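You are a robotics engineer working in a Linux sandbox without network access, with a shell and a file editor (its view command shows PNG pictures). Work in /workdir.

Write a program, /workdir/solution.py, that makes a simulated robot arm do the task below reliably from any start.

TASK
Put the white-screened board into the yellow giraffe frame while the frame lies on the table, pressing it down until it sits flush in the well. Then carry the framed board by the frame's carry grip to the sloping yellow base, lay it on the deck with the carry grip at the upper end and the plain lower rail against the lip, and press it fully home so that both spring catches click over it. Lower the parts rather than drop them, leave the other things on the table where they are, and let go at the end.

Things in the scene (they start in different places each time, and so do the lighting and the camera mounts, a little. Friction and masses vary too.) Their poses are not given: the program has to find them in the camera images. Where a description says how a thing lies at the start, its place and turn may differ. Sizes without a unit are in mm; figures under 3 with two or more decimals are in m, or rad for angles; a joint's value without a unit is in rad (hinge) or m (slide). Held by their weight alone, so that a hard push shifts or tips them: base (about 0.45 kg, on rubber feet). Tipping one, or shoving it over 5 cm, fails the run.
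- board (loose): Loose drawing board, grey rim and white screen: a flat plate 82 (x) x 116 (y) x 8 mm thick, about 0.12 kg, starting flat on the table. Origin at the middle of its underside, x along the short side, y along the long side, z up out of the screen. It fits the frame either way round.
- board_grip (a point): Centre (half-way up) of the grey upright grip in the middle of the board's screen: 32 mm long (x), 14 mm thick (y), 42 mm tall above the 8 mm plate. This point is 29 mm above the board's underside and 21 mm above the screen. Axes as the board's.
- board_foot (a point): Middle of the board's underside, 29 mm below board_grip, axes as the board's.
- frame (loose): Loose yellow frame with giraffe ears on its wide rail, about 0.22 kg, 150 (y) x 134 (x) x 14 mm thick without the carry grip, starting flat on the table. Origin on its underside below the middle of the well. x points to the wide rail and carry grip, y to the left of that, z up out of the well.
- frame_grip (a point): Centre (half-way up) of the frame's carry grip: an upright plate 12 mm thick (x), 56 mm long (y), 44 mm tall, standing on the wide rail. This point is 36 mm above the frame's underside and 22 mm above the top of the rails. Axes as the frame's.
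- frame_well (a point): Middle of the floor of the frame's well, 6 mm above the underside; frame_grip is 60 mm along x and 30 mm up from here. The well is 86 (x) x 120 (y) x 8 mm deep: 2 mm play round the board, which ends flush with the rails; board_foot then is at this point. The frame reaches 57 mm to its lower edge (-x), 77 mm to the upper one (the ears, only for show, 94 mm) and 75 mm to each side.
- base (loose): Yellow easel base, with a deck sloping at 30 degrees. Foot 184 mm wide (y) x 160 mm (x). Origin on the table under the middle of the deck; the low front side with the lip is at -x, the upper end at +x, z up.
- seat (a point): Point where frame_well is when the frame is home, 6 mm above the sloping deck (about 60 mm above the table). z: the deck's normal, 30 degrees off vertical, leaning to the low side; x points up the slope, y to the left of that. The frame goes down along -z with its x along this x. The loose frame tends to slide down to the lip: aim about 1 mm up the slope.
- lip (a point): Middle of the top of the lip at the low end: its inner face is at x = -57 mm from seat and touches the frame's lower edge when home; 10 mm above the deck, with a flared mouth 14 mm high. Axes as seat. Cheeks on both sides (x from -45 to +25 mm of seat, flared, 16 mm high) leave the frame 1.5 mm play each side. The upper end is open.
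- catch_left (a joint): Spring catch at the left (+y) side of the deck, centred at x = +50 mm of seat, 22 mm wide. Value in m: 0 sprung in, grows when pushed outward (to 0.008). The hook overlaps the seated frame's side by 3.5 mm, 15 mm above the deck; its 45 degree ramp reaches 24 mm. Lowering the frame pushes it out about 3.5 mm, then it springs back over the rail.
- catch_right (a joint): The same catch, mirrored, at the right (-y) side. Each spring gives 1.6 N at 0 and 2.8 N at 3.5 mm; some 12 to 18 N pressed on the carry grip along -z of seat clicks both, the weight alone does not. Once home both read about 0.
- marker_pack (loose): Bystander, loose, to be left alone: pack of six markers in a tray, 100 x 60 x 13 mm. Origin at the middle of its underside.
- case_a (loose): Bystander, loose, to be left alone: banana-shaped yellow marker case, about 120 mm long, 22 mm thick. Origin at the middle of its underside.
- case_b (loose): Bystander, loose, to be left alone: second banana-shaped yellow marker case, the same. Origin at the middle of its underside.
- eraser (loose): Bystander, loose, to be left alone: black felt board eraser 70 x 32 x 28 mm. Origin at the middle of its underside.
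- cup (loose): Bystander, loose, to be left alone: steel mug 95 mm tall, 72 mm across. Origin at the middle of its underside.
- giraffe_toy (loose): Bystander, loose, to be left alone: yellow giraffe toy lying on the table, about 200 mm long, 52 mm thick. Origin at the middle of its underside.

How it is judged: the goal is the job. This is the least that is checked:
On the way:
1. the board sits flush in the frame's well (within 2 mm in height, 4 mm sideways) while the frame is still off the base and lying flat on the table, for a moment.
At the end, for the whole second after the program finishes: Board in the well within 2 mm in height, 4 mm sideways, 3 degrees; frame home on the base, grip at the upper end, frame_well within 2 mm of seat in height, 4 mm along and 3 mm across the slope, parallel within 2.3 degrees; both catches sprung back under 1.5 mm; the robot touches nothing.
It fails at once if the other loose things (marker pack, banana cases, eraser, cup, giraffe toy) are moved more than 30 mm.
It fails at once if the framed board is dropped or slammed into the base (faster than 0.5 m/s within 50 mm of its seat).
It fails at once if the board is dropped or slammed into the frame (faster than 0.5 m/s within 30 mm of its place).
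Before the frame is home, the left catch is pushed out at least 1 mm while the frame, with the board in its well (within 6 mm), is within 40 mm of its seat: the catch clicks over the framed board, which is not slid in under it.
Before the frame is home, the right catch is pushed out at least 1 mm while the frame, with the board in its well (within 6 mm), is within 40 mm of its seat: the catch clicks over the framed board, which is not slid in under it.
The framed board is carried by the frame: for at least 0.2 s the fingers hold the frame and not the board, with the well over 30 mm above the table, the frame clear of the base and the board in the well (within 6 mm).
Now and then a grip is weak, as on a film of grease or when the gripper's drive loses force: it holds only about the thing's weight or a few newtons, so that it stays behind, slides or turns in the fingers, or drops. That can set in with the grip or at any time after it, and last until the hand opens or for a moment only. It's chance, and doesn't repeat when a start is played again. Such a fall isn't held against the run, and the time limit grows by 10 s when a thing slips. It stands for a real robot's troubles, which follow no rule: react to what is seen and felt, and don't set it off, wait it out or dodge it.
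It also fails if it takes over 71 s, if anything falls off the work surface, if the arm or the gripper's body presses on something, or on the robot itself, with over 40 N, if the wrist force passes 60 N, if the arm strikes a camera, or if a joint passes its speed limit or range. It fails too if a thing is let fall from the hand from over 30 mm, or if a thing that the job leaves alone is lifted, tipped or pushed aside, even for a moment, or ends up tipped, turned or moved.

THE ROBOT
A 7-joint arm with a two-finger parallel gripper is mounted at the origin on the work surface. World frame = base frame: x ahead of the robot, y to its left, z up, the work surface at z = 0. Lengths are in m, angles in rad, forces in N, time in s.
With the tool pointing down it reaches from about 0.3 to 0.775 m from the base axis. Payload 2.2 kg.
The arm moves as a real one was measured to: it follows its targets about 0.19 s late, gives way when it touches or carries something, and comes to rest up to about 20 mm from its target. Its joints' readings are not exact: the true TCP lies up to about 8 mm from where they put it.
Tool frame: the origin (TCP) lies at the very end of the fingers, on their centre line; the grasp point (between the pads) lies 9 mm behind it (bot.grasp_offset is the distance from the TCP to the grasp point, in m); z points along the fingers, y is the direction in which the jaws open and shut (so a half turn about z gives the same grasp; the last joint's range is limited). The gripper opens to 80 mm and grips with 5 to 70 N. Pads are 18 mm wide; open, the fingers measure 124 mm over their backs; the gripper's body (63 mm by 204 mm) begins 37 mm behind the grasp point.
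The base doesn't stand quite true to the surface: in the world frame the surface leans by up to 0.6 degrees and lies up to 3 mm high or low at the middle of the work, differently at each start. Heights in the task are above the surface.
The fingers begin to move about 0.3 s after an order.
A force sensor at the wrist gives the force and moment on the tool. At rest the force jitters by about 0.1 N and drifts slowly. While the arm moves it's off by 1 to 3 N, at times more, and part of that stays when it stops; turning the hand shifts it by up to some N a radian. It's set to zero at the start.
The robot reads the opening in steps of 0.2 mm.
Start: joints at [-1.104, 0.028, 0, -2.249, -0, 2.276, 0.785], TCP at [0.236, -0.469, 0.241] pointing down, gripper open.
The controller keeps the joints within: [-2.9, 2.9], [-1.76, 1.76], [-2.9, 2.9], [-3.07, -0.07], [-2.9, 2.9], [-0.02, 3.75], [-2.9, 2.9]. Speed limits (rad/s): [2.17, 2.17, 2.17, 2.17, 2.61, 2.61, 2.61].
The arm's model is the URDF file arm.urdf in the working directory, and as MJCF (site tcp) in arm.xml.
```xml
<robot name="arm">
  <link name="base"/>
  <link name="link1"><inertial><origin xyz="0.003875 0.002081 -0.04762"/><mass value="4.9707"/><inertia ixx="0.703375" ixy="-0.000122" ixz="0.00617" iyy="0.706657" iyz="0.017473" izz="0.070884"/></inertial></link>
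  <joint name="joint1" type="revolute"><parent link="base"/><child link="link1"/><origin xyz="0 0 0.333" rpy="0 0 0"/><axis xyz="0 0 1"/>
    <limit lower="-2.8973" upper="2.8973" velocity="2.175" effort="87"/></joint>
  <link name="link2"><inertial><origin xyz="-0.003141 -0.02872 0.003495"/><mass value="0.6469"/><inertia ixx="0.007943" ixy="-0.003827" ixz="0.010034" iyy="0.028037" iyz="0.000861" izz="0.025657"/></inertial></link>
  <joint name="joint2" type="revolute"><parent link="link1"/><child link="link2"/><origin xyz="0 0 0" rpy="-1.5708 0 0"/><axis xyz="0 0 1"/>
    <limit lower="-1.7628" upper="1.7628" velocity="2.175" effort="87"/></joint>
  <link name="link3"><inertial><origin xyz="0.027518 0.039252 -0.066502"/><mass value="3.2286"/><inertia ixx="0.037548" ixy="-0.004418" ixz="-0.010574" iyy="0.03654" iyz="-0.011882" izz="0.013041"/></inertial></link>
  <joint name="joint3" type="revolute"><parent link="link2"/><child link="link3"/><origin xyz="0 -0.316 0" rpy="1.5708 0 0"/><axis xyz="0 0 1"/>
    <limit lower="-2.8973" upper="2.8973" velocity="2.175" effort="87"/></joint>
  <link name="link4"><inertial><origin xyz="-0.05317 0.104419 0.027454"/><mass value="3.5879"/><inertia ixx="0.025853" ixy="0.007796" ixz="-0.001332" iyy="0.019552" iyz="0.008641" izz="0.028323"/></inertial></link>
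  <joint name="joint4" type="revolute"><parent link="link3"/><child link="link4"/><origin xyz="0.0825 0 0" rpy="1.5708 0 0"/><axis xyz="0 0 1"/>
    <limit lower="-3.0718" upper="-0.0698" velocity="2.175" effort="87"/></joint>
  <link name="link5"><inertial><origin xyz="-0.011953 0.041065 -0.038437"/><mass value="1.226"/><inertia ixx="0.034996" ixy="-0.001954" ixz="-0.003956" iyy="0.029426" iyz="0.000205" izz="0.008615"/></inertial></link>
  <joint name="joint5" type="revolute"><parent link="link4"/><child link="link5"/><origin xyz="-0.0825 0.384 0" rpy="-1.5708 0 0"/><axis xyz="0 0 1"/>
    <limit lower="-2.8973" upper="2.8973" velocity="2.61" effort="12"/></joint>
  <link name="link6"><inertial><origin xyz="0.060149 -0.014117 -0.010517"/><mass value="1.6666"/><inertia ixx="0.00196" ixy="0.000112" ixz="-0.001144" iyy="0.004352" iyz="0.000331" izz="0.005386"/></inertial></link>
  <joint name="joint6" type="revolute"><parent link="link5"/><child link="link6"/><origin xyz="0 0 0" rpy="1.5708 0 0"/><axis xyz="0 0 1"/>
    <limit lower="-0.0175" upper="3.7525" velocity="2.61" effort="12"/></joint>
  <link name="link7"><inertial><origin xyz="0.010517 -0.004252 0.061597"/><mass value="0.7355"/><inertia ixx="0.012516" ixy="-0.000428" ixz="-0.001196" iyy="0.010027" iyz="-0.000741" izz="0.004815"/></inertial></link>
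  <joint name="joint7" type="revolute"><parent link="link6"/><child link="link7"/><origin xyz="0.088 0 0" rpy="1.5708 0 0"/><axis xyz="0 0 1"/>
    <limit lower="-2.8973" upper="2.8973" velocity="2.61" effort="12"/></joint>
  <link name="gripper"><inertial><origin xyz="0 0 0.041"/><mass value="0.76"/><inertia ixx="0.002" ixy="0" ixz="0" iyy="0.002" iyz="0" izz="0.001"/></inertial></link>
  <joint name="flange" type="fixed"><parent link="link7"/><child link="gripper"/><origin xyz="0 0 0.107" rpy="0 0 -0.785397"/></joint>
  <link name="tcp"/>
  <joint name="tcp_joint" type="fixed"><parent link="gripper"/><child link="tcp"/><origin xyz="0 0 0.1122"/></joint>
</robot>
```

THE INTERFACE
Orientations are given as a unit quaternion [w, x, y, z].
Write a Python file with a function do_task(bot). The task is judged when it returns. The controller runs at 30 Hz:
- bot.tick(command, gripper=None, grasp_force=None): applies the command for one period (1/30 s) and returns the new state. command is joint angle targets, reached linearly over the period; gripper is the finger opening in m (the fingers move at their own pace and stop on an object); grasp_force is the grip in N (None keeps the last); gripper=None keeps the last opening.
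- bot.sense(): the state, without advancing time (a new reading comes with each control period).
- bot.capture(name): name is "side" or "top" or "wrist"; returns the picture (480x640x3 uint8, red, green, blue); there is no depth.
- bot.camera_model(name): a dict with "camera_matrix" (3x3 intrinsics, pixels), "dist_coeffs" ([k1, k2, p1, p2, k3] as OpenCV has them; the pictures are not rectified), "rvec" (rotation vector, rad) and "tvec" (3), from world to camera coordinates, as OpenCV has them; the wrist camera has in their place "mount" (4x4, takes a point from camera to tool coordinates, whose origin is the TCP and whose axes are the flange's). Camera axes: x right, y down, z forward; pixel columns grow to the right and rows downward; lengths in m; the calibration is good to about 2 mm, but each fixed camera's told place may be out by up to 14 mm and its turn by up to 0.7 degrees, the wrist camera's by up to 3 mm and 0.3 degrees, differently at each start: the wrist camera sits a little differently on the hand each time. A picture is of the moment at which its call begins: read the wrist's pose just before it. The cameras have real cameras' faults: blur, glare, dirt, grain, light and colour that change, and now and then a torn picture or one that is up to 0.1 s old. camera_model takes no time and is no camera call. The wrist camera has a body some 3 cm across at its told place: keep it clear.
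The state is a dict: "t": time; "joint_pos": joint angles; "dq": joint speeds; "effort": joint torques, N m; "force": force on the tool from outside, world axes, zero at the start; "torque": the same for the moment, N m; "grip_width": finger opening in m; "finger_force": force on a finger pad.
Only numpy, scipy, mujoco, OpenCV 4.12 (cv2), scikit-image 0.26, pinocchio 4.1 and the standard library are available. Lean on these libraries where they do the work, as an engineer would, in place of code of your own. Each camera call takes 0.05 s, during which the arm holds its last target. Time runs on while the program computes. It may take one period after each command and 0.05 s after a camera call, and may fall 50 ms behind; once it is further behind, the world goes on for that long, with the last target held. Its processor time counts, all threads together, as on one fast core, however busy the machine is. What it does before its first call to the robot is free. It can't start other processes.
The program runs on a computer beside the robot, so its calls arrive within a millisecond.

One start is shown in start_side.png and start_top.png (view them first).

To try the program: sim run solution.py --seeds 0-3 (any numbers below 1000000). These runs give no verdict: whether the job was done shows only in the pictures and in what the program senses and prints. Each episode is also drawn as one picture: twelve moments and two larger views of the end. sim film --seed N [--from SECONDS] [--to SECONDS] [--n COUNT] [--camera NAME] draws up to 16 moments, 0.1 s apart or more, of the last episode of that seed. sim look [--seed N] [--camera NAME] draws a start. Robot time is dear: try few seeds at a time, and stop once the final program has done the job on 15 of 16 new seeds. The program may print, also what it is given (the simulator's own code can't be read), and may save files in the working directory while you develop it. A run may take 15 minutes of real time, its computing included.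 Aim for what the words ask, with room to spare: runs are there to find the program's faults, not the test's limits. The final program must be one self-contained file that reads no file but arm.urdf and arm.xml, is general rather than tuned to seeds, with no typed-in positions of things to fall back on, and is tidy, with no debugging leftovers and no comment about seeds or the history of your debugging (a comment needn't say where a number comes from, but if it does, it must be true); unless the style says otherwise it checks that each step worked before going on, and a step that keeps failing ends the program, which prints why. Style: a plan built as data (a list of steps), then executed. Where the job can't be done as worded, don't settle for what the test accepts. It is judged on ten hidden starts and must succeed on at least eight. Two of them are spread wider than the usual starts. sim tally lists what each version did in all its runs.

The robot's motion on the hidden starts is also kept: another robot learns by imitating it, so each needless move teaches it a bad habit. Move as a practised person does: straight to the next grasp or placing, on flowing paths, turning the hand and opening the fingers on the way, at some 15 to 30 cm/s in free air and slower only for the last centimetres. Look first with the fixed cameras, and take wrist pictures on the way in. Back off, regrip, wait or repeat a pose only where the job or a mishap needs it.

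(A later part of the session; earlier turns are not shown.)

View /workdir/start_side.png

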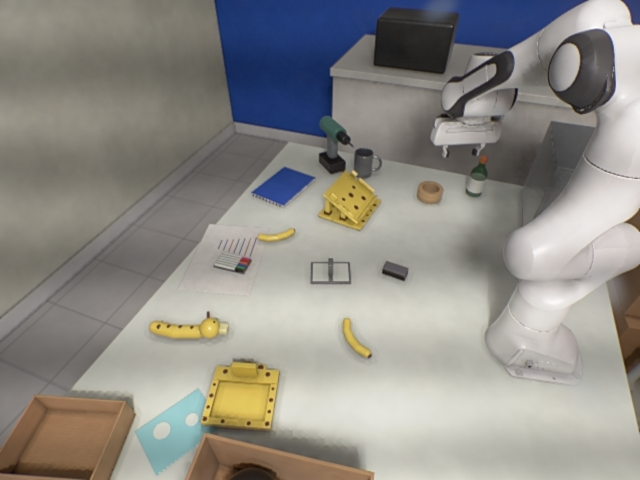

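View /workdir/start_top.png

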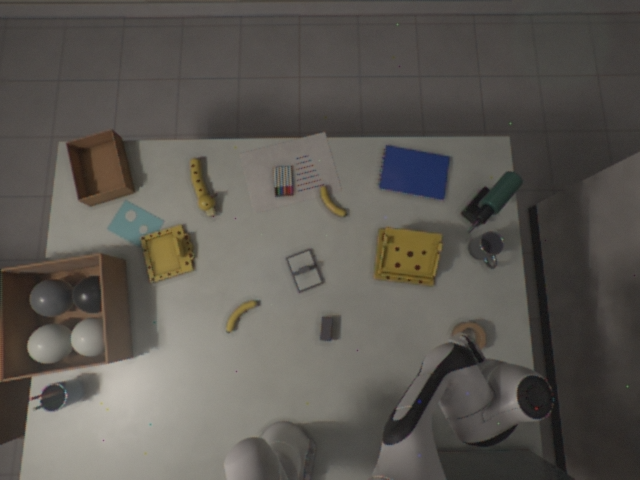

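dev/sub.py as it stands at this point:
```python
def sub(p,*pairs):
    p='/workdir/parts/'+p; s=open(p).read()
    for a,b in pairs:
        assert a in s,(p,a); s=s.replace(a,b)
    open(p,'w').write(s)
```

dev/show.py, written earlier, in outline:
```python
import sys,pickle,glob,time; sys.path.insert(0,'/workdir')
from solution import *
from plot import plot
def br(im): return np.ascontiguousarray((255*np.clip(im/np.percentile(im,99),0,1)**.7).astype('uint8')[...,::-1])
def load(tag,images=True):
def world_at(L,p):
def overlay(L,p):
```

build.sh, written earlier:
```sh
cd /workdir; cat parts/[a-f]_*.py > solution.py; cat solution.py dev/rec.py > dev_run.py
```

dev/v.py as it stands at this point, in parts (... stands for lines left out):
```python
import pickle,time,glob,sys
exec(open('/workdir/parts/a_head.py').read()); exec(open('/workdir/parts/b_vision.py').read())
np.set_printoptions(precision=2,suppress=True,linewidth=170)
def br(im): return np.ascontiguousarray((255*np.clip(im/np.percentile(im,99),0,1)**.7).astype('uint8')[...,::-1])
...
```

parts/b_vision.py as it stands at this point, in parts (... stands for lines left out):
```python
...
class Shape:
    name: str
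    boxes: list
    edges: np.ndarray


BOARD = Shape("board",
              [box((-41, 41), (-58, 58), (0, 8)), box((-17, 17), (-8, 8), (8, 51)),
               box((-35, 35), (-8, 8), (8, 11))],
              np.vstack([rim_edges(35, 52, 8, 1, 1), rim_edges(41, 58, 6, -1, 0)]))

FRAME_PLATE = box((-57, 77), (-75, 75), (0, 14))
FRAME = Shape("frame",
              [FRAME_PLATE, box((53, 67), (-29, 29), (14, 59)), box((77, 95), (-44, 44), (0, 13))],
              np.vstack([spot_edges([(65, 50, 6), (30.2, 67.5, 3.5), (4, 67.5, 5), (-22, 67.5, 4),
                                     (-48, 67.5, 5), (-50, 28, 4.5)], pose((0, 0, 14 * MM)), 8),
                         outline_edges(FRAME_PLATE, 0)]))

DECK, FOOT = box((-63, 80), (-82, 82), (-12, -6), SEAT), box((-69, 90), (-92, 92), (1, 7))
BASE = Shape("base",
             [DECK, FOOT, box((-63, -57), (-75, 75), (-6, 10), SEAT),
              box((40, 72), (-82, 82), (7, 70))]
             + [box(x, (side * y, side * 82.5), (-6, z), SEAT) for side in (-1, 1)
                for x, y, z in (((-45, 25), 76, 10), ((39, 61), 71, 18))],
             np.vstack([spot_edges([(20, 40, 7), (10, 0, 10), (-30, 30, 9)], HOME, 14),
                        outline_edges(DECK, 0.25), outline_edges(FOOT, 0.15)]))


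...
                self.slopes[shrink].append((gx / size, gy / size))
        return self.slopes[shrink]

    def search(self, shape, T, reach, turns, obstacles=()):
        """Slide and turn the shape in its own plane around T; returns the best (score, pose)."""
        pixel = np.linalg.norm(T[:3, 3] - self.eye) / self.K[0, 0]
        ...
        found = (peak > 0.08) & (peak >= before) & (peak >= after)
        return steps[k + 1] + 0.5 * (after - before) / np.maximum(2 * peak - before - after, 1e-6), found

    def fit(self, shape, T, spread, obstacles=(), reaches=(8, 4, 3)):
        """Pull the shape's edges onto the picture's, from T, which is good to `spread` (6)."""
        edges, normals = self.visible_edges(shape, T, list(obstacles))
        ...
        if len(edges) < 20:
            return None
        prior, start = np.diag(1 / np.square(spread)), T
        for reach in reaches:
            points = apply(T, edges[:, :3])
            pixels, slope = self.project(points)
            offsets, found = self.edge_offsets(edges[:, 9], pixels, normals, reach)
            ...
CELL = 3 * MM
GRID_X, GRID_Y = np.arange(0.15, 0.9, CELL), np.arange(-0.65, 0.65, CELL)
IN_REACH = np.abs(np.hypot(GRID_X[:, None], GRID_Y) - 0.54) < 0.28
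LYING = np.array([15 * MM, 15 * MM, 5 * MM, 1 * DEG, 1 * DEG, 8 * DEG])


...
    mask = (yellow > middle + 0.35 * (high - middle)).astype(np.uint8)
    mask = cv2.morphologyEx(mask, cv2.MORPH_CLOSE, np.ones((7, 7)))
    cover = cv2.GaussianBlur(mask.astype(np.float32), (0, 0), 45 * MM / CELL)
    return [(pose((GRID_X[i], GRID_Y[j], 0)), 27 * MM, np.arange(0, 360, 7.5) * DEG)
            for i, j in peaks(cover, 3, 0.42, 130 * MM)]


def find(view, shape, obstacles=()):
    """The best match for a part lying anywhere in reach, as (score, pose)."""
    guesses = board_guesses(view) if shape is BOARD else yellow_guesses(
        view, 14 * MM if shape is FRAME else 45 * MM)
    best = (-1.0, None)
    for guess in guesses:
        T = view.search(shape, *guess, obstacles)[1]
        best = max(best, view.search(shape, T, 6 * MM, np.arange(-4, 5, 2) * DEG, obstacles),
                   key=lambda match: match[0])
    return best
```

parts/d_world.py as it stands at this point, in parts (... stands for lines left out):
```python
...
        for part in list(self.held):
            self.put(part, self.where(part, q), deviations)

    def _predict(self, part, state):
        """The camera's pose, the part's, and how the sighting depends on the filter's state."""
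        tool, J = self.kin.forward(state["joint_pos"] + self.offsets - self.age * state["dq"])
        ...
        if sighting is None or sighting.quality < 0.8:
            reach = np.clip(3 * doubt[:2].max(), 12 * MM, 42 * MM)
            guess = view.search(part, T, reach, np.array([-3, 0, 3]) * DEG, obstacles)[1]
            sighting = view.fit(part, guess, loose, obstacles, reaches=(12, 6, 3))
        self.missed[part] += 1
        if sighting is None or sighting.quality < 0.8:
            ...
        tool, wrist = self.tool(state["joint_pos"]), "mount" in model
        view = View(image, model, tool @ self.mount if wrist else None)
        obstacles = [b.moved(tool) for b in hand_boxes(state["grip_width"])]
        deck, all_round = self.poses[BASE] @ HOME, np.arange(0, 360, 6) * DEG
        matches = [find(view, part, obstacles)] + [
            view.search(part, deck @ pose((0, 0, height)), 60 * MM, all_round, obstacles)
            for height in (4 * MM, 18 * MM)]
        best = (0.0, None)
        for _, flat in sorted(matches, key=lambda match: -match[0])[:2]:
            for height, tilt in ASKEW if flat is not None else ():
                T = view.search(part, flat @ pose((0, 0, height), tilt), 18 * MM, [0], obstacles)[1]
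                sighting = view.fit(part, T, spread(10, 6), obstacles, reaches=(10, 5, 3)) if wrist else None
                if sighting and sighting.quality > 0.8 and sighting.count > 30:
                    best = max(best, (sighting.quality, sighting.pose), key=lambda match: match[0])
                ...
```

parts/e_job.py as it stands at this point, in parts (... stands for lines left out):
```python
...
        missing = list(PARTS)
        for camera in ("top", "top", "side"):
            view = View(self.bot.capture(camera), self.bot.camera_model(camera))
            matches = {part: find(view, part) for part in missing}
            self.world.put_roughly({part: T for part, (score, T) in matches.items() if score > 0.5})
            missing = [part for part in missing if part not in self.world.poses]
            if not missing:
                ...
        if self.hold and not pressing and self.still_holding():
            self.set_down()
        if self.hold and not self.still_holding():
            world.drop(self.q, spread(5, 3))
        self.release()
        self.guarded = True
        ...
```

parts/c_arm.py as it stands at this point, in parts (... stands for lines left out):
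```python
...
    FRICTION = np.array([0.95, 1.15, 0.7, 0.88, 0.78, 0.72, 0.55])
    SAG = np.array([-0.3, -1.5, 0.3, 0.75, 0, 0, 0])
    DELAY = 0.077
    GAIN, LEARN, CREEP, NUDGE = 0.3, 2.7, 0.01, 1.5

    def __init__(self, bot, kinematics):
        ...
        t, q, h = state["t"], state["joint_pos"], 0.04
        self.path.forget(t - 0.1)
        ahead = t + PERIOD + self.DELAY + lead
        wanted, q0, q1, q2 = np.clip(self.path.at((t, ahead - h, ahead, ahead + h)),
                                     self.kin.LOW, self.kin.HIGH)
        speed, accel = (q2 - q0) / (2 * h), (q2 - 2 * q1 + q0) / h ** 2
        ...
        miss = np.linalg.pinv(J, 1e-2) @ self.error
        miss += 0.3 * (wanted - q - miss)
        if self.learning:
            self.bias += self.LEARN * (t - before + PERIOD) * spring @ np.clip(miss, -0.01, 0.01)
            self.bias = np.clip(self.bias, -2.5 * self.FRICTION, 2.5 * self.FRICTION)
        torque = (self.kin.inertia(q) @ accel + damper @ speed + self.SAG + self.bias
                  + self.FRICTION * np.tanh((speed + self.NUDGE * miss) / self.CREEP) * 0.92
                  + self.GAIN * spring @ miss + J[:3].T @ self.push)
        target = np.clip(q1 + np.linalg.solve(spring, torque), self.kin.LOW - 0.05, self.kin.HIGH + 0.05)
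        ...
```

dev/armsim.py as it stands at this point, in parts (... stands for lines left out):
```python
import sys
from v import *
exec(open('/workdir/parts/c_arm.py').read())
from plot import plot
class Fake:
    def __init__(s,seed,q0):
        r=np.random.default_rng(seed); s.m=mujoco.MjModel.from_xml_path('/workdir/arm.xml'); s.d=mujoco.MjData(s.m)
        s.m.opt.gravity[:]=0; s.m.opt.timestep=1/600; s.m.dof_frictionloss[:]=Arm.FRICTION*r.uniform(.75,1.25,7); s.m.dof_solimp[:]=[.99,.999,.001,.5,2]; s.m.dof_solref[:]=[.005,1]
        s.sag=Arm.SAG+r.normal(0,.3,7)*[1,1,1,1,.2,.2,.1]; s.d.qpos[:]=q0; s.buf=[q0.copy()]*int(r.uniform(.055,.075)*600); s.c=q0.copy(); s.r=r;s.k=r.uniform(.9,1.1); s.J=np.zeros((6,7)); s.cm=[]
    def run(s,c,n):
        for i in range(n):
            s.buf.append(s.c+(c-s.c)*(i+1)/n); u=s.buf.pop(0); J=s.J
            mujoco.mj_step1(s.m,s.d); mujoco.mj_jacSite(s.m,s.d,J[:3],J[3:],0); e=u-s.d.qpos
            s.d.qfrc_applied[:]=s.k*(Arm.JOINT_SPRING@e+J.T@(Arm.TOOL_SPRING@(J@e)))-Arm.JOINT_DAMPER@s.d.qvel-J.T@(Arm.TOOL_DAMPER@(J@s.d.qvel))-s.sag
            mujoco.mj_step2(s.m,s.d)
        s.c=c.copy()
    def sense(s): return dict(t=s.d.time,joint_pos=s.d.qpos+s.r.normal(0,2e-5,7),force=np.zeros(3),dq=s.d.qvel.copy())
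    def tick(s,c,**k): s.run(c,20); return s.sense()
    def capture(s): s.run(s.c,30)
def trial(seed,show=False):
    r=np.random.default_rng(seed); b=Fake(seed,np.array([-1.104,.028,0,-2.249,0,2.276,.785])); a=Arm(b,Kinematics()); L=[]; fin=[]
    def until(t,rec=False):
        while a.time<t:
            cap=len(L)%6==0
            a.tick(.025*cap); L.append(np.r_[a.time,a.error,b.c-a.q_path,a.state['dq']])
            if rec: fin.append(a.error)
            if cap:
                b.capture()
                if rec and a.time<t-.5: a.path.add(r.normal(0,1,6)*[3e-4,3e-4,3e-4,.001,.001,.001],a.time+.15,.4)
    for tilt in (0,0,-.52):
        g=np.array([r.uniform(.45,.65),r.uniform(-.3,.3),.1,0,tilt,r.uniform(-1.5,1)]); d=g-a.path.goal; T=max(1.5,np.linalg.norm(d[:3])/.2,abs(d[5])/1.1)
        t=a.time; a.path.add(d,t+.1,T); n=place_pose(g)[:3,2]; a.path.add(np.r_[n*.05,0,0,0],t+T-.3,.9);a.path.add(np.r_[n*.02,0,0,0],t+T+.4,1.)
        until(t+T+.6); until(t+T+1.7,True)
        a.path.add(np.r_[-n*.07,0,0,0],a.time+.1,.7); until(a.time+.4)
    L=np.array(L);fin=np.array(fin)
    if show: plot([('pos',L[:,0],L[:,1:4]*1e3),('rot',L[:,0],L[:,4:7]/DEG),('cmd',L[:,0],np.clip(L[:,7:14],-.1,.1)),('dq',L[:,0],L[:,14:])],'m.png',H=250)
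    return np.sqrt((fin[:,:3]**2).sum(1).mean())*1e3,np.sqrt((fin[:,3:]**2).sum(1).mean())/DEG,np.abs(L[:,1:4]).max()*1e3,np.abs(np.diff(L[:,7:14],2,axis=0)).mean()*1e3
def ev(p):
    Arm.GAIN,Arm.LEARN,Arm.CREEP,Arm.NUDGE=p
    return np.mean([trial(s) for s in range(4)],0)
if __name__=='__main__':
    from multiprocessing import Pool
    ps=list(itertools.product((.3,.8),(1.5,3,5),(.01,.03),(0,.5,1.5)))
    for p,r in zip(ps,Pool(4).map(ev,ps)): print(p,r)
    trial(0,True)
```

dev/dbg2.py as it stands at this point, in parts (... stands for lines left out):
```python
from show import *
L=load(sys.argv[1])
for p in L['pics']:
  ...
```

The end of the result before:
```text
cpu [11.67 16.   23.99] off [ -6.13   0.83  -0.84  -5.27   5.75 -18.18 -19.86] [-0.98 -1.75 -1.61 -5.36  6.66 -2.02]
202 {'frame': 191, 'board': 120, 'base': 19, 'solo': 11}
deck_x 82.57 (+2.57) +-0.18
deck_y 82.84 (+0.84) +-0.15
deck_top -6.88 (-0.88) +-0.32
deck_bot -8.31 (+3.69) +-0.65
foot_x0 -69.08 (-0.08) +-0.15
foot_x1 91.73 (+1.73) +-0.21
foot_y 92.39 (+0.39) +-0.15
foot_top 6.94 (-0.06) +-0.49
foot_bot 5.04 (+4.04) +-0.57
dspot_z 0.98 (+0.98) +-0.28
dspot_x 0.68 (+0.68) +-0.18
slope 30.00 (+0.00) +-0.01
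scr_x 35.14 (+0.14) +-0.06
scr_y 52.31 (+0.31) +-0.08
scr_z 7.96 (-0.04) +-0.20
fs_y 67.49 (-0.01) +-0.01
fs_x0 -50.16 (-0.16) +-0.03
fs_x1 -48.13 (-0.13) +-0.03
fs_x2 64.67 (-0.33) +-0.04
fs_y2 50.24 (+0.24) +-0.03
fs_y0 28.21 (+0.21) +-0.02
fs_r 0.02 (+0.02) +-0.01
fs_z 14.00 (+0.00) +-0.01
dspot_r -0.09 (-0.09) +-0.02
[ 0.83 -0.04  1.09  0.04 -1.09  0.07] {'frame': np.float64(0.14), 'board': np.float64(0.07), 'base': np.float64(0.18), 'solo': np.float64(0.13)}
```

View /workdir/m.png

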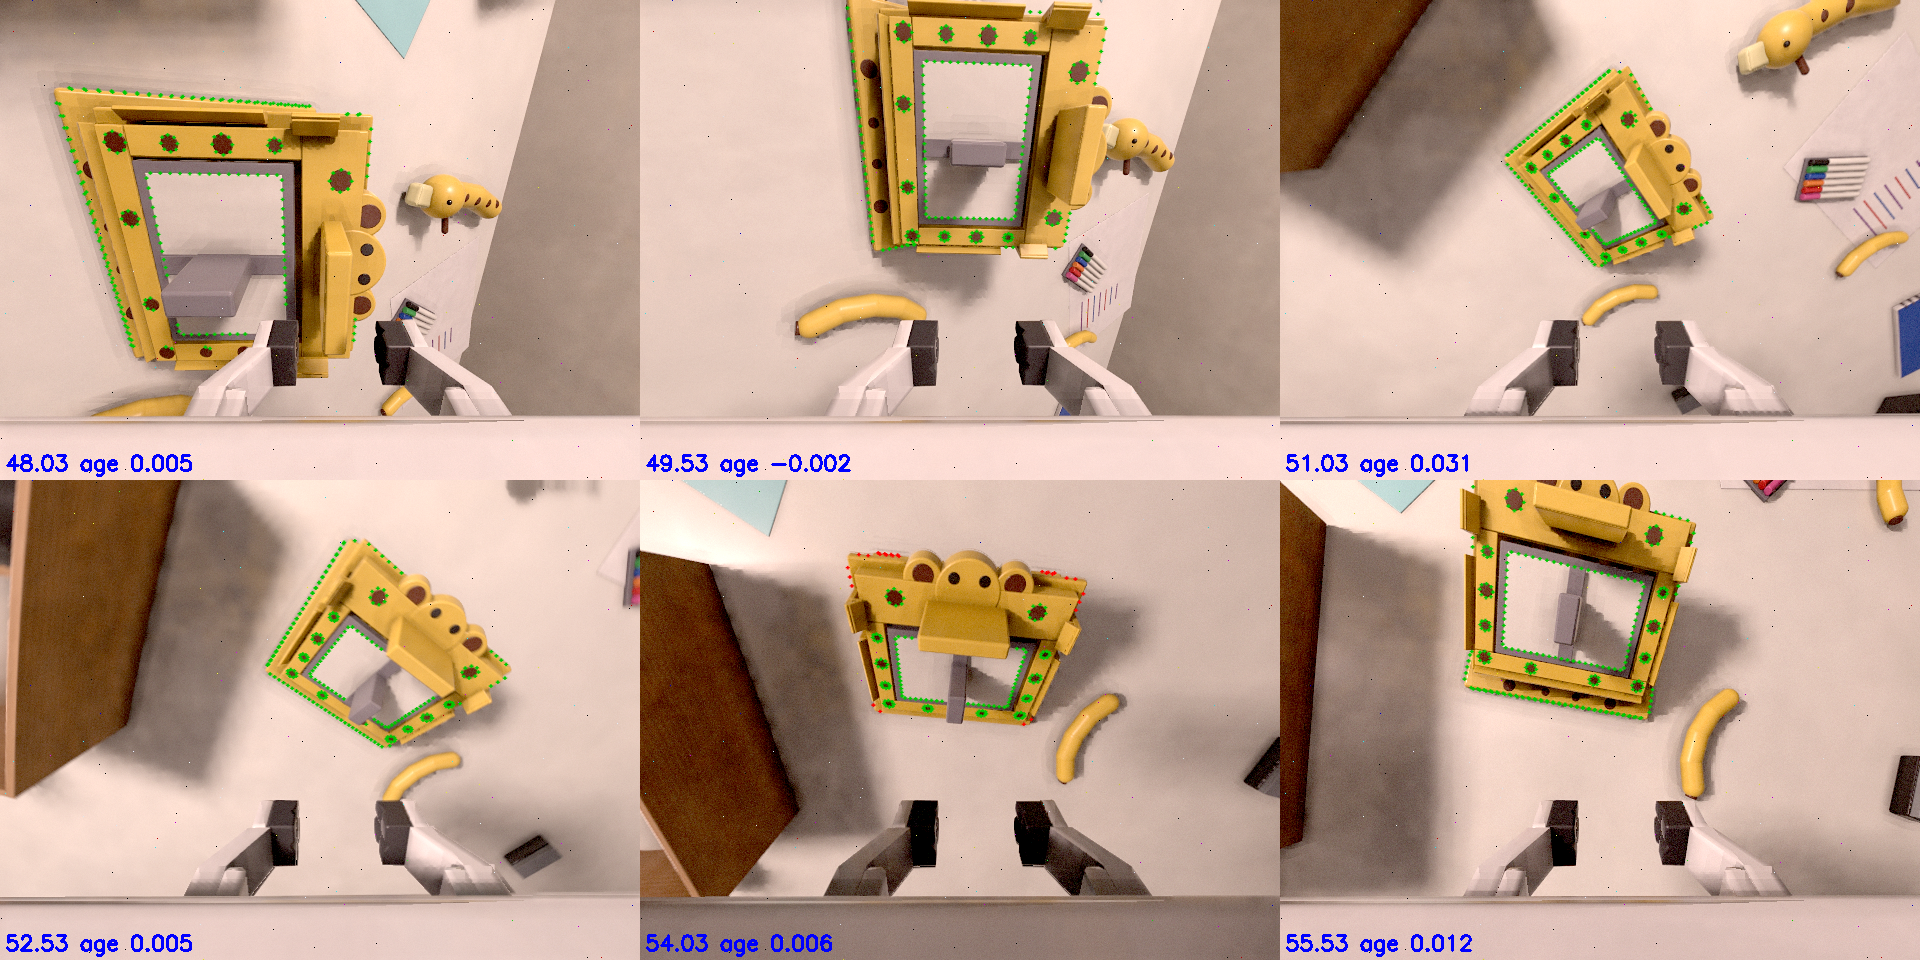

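```bash
cd /workdir; sed -i 's/^P0=.*/P0=dict(deck_x=82,deck_y=82,deck_top=-6.3,deck_bot=-11,foot_x0=-69,foot_x1=91,foot_y=92,foot_top=7,foot_bot=2,dspot_z=0.5,dspot_x=0,slope=30,scr_x=35,scr_y=52,scr_z=8.3,fs_y=67,fs_x0=-50,fs_x1=-48,fs_x2=64,fs_y2=50,fs_y0=28,fs_r=0,fs_z=14.4,dspot_r=0)/; s/(30.2,y/(30,y/' dev/calib.py; OMP_NUM_THREADS=1 python dev/calib.py; python dev/show.py 0637d 4.5 10 6 z
```

View /workdir/m2.png

View /workdir/m.png

```text
202 {'frame': 191, 'board': 119, 'base': 19, 'solo': 11}
deck_x 82.15 (+0.15) +-0.14
deck_y 82.72 (+0.72) +-0.14
deck_top -7.39 (-1.09) +-0.30
deck_bot -8.43 (+2.57) +-0.46
foot_x0 -69.11 (-0.11) +-0.13
foot_x1 91.31 (+0.31) +-0.20
foot_y 92.07 (+0.07) +-0.13
foot_top 6.50 (-0.50) +-0.45
foot_bot 5.58 (+3.58) +-0.49
dspot_z 0.49 (-0.01) +-0.25
dspot_x 0.17 (+0.17) +-0.16
slope 30.00 (+0.00) +-0.01
scr_x 34.92 (-0.08) +-0.06
scr_y 51.95 (-0.05) +-0.08
scr_z 8.38 (+0.08) +-0.20
fs_y 67.00 (+0.00) +-0.01
fs_x0 -49.91 (+0.09) +-0.03
fs_x1 -47.91 (+0.09) +-0.03
fs_x2 64.17 (+0.17) +-0.04
fs_y2 49.90 (-0.10) +-0.03
fs_y0 28.00 (-0.00) +-0.02
fs_r -0.01 (-0.01) +-0.01
fs_z 14.40 (+0.00) +-0.01
dspot_r -0.09 (-0.09) +-0.02
[ 0.61 -0.03  0.78 -0.01 -1.39  0.02] {'frame': np.float64(0.13), 'board': np.float64(0.07), 'base': np.float64(0.14), 'solo': np.float64(0.12)}
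cpu [11.67 16.   23.99] off [ -6.13   0.83  -0.84  -5.27   5.75 -18.18 -19.86] [-0.98 -1.75 -1.61 -5.36  6.66 -2.02]
```

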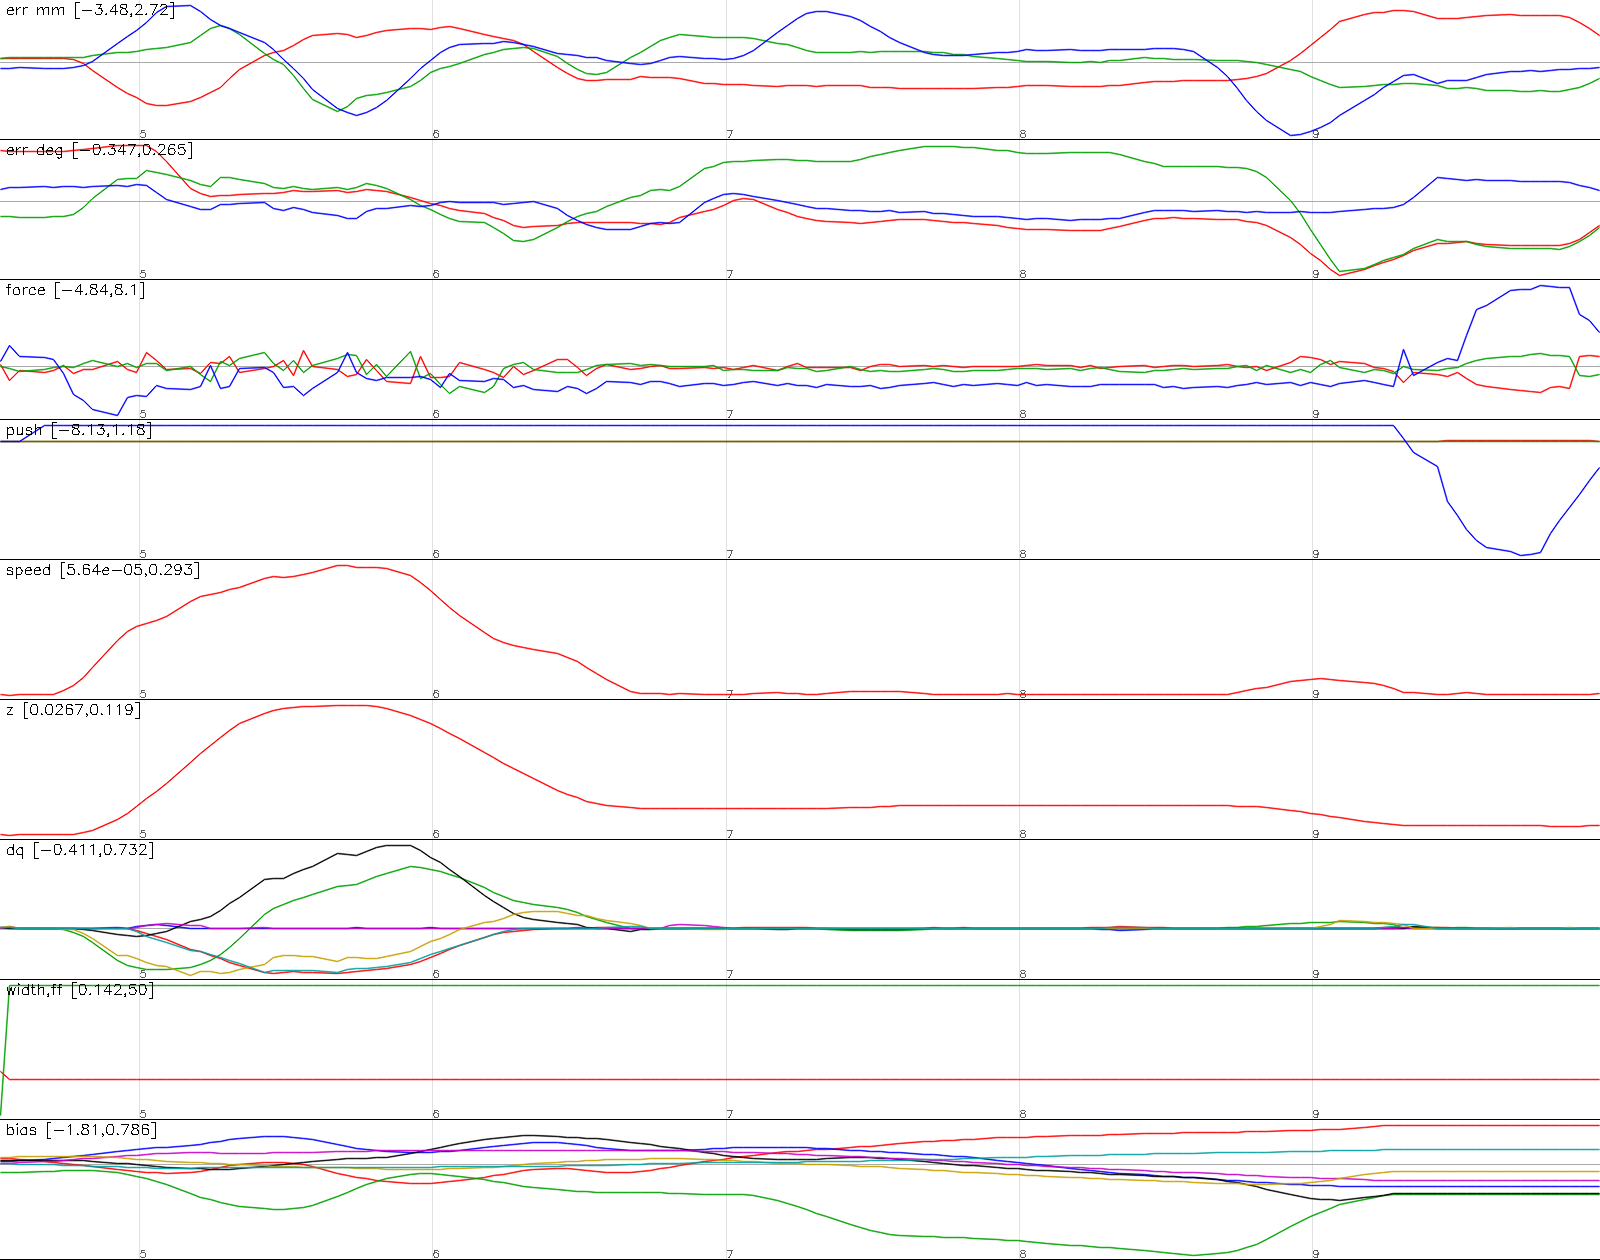

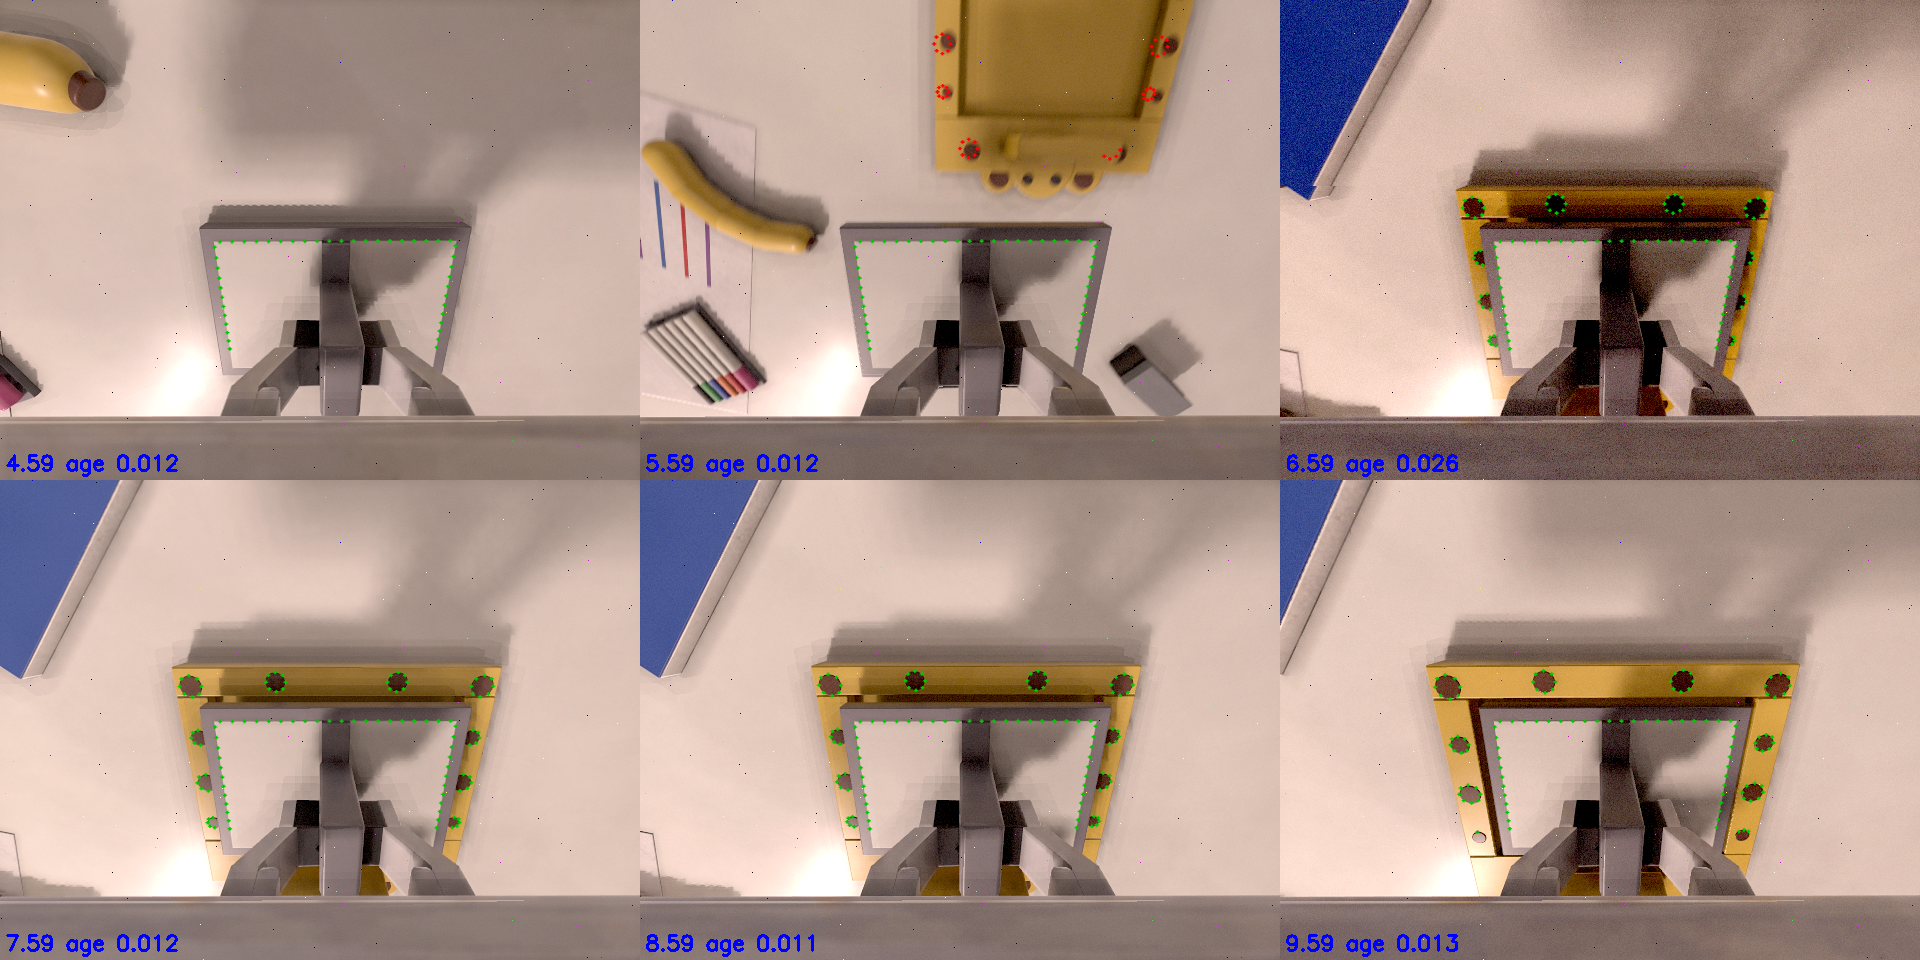

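```bash
cd /workdir; python - <<'E'
import sys; sys.path.insert(0,'dev')
from sub import sub
sub('b_vision.py',("""[(65, 50, 6), (30.2, 67.5, 3.5), (4, 67.5, 5), (-22, 67.5, 4),
                                     (-48, 67.5, 5), (-50, 28, 4.5)], pose((0, 0, 14 * MM)), 8)""","""[(64.2, 50, 6), (30, 67, 3.5), (4, 67, 5), (-22, 67, 4),
                                     (-48, 67, 5), (-50, 28, 4.5)], pose((0, 0, 14.4 * MM)), 8)"""),
("rim_edges(35, 52, 8, 1, 1), rim_edges(41, 58, 6, -1, 0)]))","rim_edges(35, 52, 8.4, 1, 1), rim_edges(41, 58, 6, -1, 0)]), 8 * MM)"),
("outline_edges(FRAME_PLATE, 0)]))","outline_edges(FRAME_PLATE, 0)]), 3 * MM)"),
("DECK, FOOT = box((-63, 80), (-82, 82), (-12, -6), SEAT), box((-69, 90), (-92, 92), (1, 7))","DECK = box((-63, 82.1), (-82.6, 82.6), (-9.5, -7.2), SEAT)\nFOOT = box((-69.1, 91.3), (-92, 92), (4.5, 6.6))"),
("(-30, 30, 9)], HOME, 14),","(-30, 30, 9)],\n                                   HOME @ pose((0, 0, 0.5 * MM)), 14),"),("outline_edges(FOOT, 0.15)]))","outline_edges(FOOT, 0.15)]), 4 * MM)"),
("    edges: np.ndarray\n","    edges: np.ndarray\n    catch: float                # how far from its expected place an edge is looked for\n"),
("obstacles=(), reaches=(8, 4, 3)):","obstacles=()):"),
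("        for reach in reaches:\n","        widest = int(np.clip(shape.catch * self.K[0, 0] / np.linalg.norm(T[:3, 3] - self.eye), 6, 22))\n        for reach in (widest, widest // 2 + 1, 3):\n"),
("""    return [(pose((GRID_X[i], GRID_Y[j], 0)), 27 * MM, np.arange(0, 360, 7.5) * DEG)
            for i, j in peaks(cover, 3, 0.42, 130 * MM)]""","""    return [(pose((GRID_X[i], GRID_Y[j], 0)), 27 * MM, ALL_ROUND) for i, j in peaks(cover, 3, 0.42, 130 * MM)]"""),
("LYING = np.array([15 * MM, 15 * MM, 5 * MM, 1 * DEG, 1 * DEG, 8 * DEG])","ALL_ROUND = np.arange(0, 360, 7.5) * DEG"),
('''def find(view, shape, obstacles=()):
    """The best match for a part lying anywhere in reach, as (score, pose)."""
    guesses = board_guesses(view) if shape is BOARD else yellow_guesses(
        view, 14 * MM if shape is FRAME else 45 * MM)
    best = (-1.0, None)
    for guess in guesses:
        T = view.search(shape, *guess, obstacles)[1]
        best = max(best, view.search(shape, T, 6 * MM, np.arange(-4, 5, 2) * DEG, obstacles),
                   key=lambda match: match[0])
    return best
''','''def find(view, shape, obstacles=(), hints=()):
    """Matches for a part lying anywhere in reach or near a hint, as (score, pose), best first."""
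    guesses = board_guesses(view) if shape is BOARD else yellow_guesses(
        view, 14 * MM if shape is FRAME else 45 * MM)
    matches = []
    for guess in guesses + [(hint, 48 * MM, ALL_ROUND) for hint in hints]:
        T = view.search(shape, *guess, obstacles)[1]
        matches.append(view.search(shape, T, 6 * MM, np.arange(-4, 5, 2) * DEG, obstacles))
    return sorted(matches, key=lambda match: -match[0])
'''))
sub('d_world.py',(", reaches=(12, 6, 3))",")"),(", reaches=(10, 5, 3))",")"),("q, 0.012","q, 0.018"),
('''        deck, all_round = self.poses[BASE] @ HOME, np.arange(0, 360, 6) * DEG
        matches = [find(view, part, obstacles)] + [
            view.search(part, deck @ pose((0, 0, height)), 60 * MM, all_round, obstacles)
            for height in (4 * MM, 18 * MM)]
        best = (0.0, None)
        for _, flat in sorted(matches, key=lambda match: -match[0])[:2]:
            for height, tilt in ASKEW if flat is not None else ():
''','''        hints = [pose((*self.poses[other][:2, 3], 0)) for other in (BOARD, FRAME)]
        hints += [self.poses[BASE] @ HOME @ pose((0, 0, height)) for height in (4 * MM, 18 * MM)]
        best = (0.0, None)
        for _, flat in find(view, part, obstacles, hints)[:2]:
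            for height, tilt in ASKEW:
'''),
("    def _predict(",'''    def let_fall(self, q):
        """What was in the hand has fallen: expect it flat on the table below."""
        table = self.poses[BASE][2, 3]
        for part in list(self.held):
            T = self.where(part, q)
            height = table + (WELL[2, 3] if part is BOARD and FRAME in self.poses and len(self.held) > 1 else 0)
            self.put(part, pose((*T[:2, 3], height), (0, 0, yaw_of(T))), spread((14, 14, 3), (1, 1, 4)))

    def _predict('''.replace("""        table = self.poses[BASE][2, 3]
        for part in list(self.held):
            T = self.where(part, q)
            height = table + (WELL[2, 3] if part is BOARD and FRAME in self.poses and len(self.held) > 1 else 0)
""","""        heights = {FRAME: 0, BOARD: WELL[2, 3] if FRAME in self.held else 0}
        for part in list(self.held):
            T, height = self.where(part, q), self.poses[BASE][2, 3] + heights[part]
""")))
sub('e_job.py',("{part: find(view, part) for part in missing}\n            self.world.put_roughly({part: T for part, (score, T) in matches.items() if score > 0.5})","[(part, *match) for part in missing for match in find(view, part)[:1]]\n            self.world.put_roughly({part: T for part, score, T in matches if score > 0.5})"),
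("world.drop(self.q, spread(5, 3))","world.let_fall(self.q)"))
sub('c_arm.py',("GAIN, LEARN, CREEP, NUDGE = 0.3, 2.7, 0.01, 1.5","GAIN, LEARN, CREEP, NUDGE, BRAKE, STUCK, SHARE = 0.3, 2.7, 0.01, 1.5, 0, 1, .92"),
("self.bias += self.LEARN * (t - before + PERIOD) * spring @ np.clip(miss, -0.01, 0.01)","rate = self.LEARN * np.maximum(np.tanh(np.abs(state[\"dq\"]) / 0.02), self.STUCK)\n            self.bias += rate * (t - before + PERIOD) * (spring @ np.clip(miss, -0.01, 0.01))"),
("self.CREEP) * 0.92","self.CREEP) * self.SHARE\n                  + self.BRAKE * damper @ ((wanted - earlier) / 0.01 - state[\"dq\"])"),
("wanted, q0, q1, q2 = np.clip(self.path.at((t, ","earlier, wanted, q0, q1, q2 = np.clip(self.path.at((t - 0.01, t, "))
s=open('dev/armsim.py').read()
s=s.replace("from v import *\nexec(open('/workdir/parts/c_arm.py').read())","from show import *").replace("TOOL_","FLANGE_").replace("mujoco.mj_jacSite(s.m,s.d,J[:3],J[3:],0);","mujoco.mj_jac(s.m,s.d,J[:3],J[3:],s.d.xpos[8],8);").replace("uniform(.055,.075)","uniform(.072,.082)").replace("uniform(.75,1.25,7)","uniform(.85,1.2,7)").replace("uniform(.9,1.1)","uniform(.97,1.03)").replace("dq=s.d.qvel.copy()","dq=s.d.qvel+s.r.normal(0,.001,7)").replace("-s.sag\n","-s.sag-s.cs@np.sin(2*s.d.qpos)\n").replace("s.cm=[]","s.cs=r.normal(0,.2,(7,7))*np.array([1,1.5,1,1,.2,.2,0])[:,None]*[1,1,1,1,0,0,0]")
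a=s.index('def trial');s=s[:a]+'''def trial(seed,show=False):
    r=np.random.default_rng(seed); b=Fake(seed,np.array([-1.104,.028,0,-2.249,0,2.276,.785])); a=Arm(b,kin); L=[]; fin=[]
    def until(t,rec=False):
        while a.time<t:
            cap=len(L)%6==0
            a.tick(.025*cap); L.append(np.r_[a.time,a.error,b.c-a.path.at(a.time),a.state['dq']])
            if rec: fin.append(a.error)
            if cap:
                b.capture()
                if rec: a.path.add(r.normal(0,4e-4,7),a.time+.1,.35)
    for tilt in (0,0,-.52):
        T=pose((r.uniform(.45,.65),r.uniform(-.3,.3),.05+.1*abs(tilt)),(0,tilt,0))@pose(turn=(0,0,r.uniform(-1,1)))@pose(turn=(np.pi,0,0));n=T[:3,2];g=kin.reach(T)
        st=route(kin,a.path.goal,g,UP,n*.02,np.zeros((1,3)),[box((0,1),(0,1),(0,1))]);a.path.strokes+=[s._replace(start=s.start+a.time+.05) for s in st];e=a.path.end
        until(e-.35);until(e+r.uniform(-.3,.3),True)
        g=a.path.goal;h=kin.shifted(g,n*.016);a.path.add(h-g,a.time+.1,1.,kin.bow(g,h));until(a.time+1.1,True);until(a.time+.6)
    L=np.array(L);fin=np.array(fin)
    if show: plot([('pos',L[:,0],L[:,1:4]*1e3),('rot',L[:,0],L[:,4:7]/DEG),('cmd',L[:,0],np.clip(L[:,7:14],-.1,.1)),('dq',L[:,0],np.clip(L[:,14:],-.2,.2))],'m.png',H=250)
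    return np.sqrt((fin[:,:3]**2).sum(1).mean())*1e3,np.sqrt((fin[:,3:]**2).sum(1).mean())/DEG,np.abs(L[:,1:4]).max()*1e3,np.abs(np.diff(L[:,7:14],2,axis=0)).mean()*1e3
def ev(p):
    Arm.GAIN,Arm.LEARN,Arm.CREEP,Arm.NUDGE,Arm.BRAKE,Arm.STUCK,Arm.SHARE=p
    return np.mean([trial(s) for s in range(5)],0)
if __name__=='__main__':
    from multiprocessing import Pool
    np.set_printoptions(precision=3)
    P=Pool(4);r=np.random.default_rng(0);print(ev([.3,2.7,.01,1.5,0,1,.92]));m=np.log([.6,2.7,.008,3,.2,.5,.92]);sd=np.array([.6,.4,.6,.7,.8,.8,.1])
    for it in range(6):
        X=m+sd*r.normal(size=(24,7));R=np.array(P.map(ev,np.exp(X)));c=R@[1,2,.05,.08];k=np.argsort(c)[:6];m=X[k].mean(0);sd=.6*sd+.4*X[k].std(0);print(np.exp(m),np.exp(X[k[0]]),R[k[0]])
    print(ev(np.exp(m)));trial(0,True)
'''
open('dev/armsim.py','w').write(s)
E
sh dev/build.sh; time OMP_NUM_THREADS=1 python dev/armsim.py
```

View /workdir/m.png

```text
[0.966 0.141 2.873 3.031]
[0.685 2.634 0.006 2.559 0.255 0.33  1.007] [0.777 3.567 0.004 1.888 0.141 0.196 1.095] [0.614 0.085 2.486 3.841]
[0.759 3.021 0.003 2.715 0.288 0.402 1.004] [0.598 2.894 0.003 3.698 0.215 0.446 0.977] [0.552 0.077 2.186 3.912]
[0.63  3.102 0.003 2.196 0.342 0.659 0.99 ] [0.784 2.42  0.002 1.931 0.232 1.124 1.004] [0.493 0.062 2.054 4.263]
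[0.657 3.542 0.003 2.218 0.415 0.525 1.011] [0.911 3.425 0.003 2.608 0.512 0.424 0.975] [0.499 0.076 1.923 4.231]
[0.646 3.24  0.003 2.803 0.422 0.517 1.003] [0.726 2.553 0.002 3.546 0.442 0.788 0.982] [0.478 0.065 1.942 4.326]
[0.645 3.432 0.003 2.733 0.368 0.615 1.011] [0.687 3.801 0.002 2.84  0.491 1.148 0.971] [0.486 0.068 2.042 4.303]
[0.492 0.071 2.028 4.104]

real	0m48.877s
user	3m2.988s
sys	0m0.137s
```

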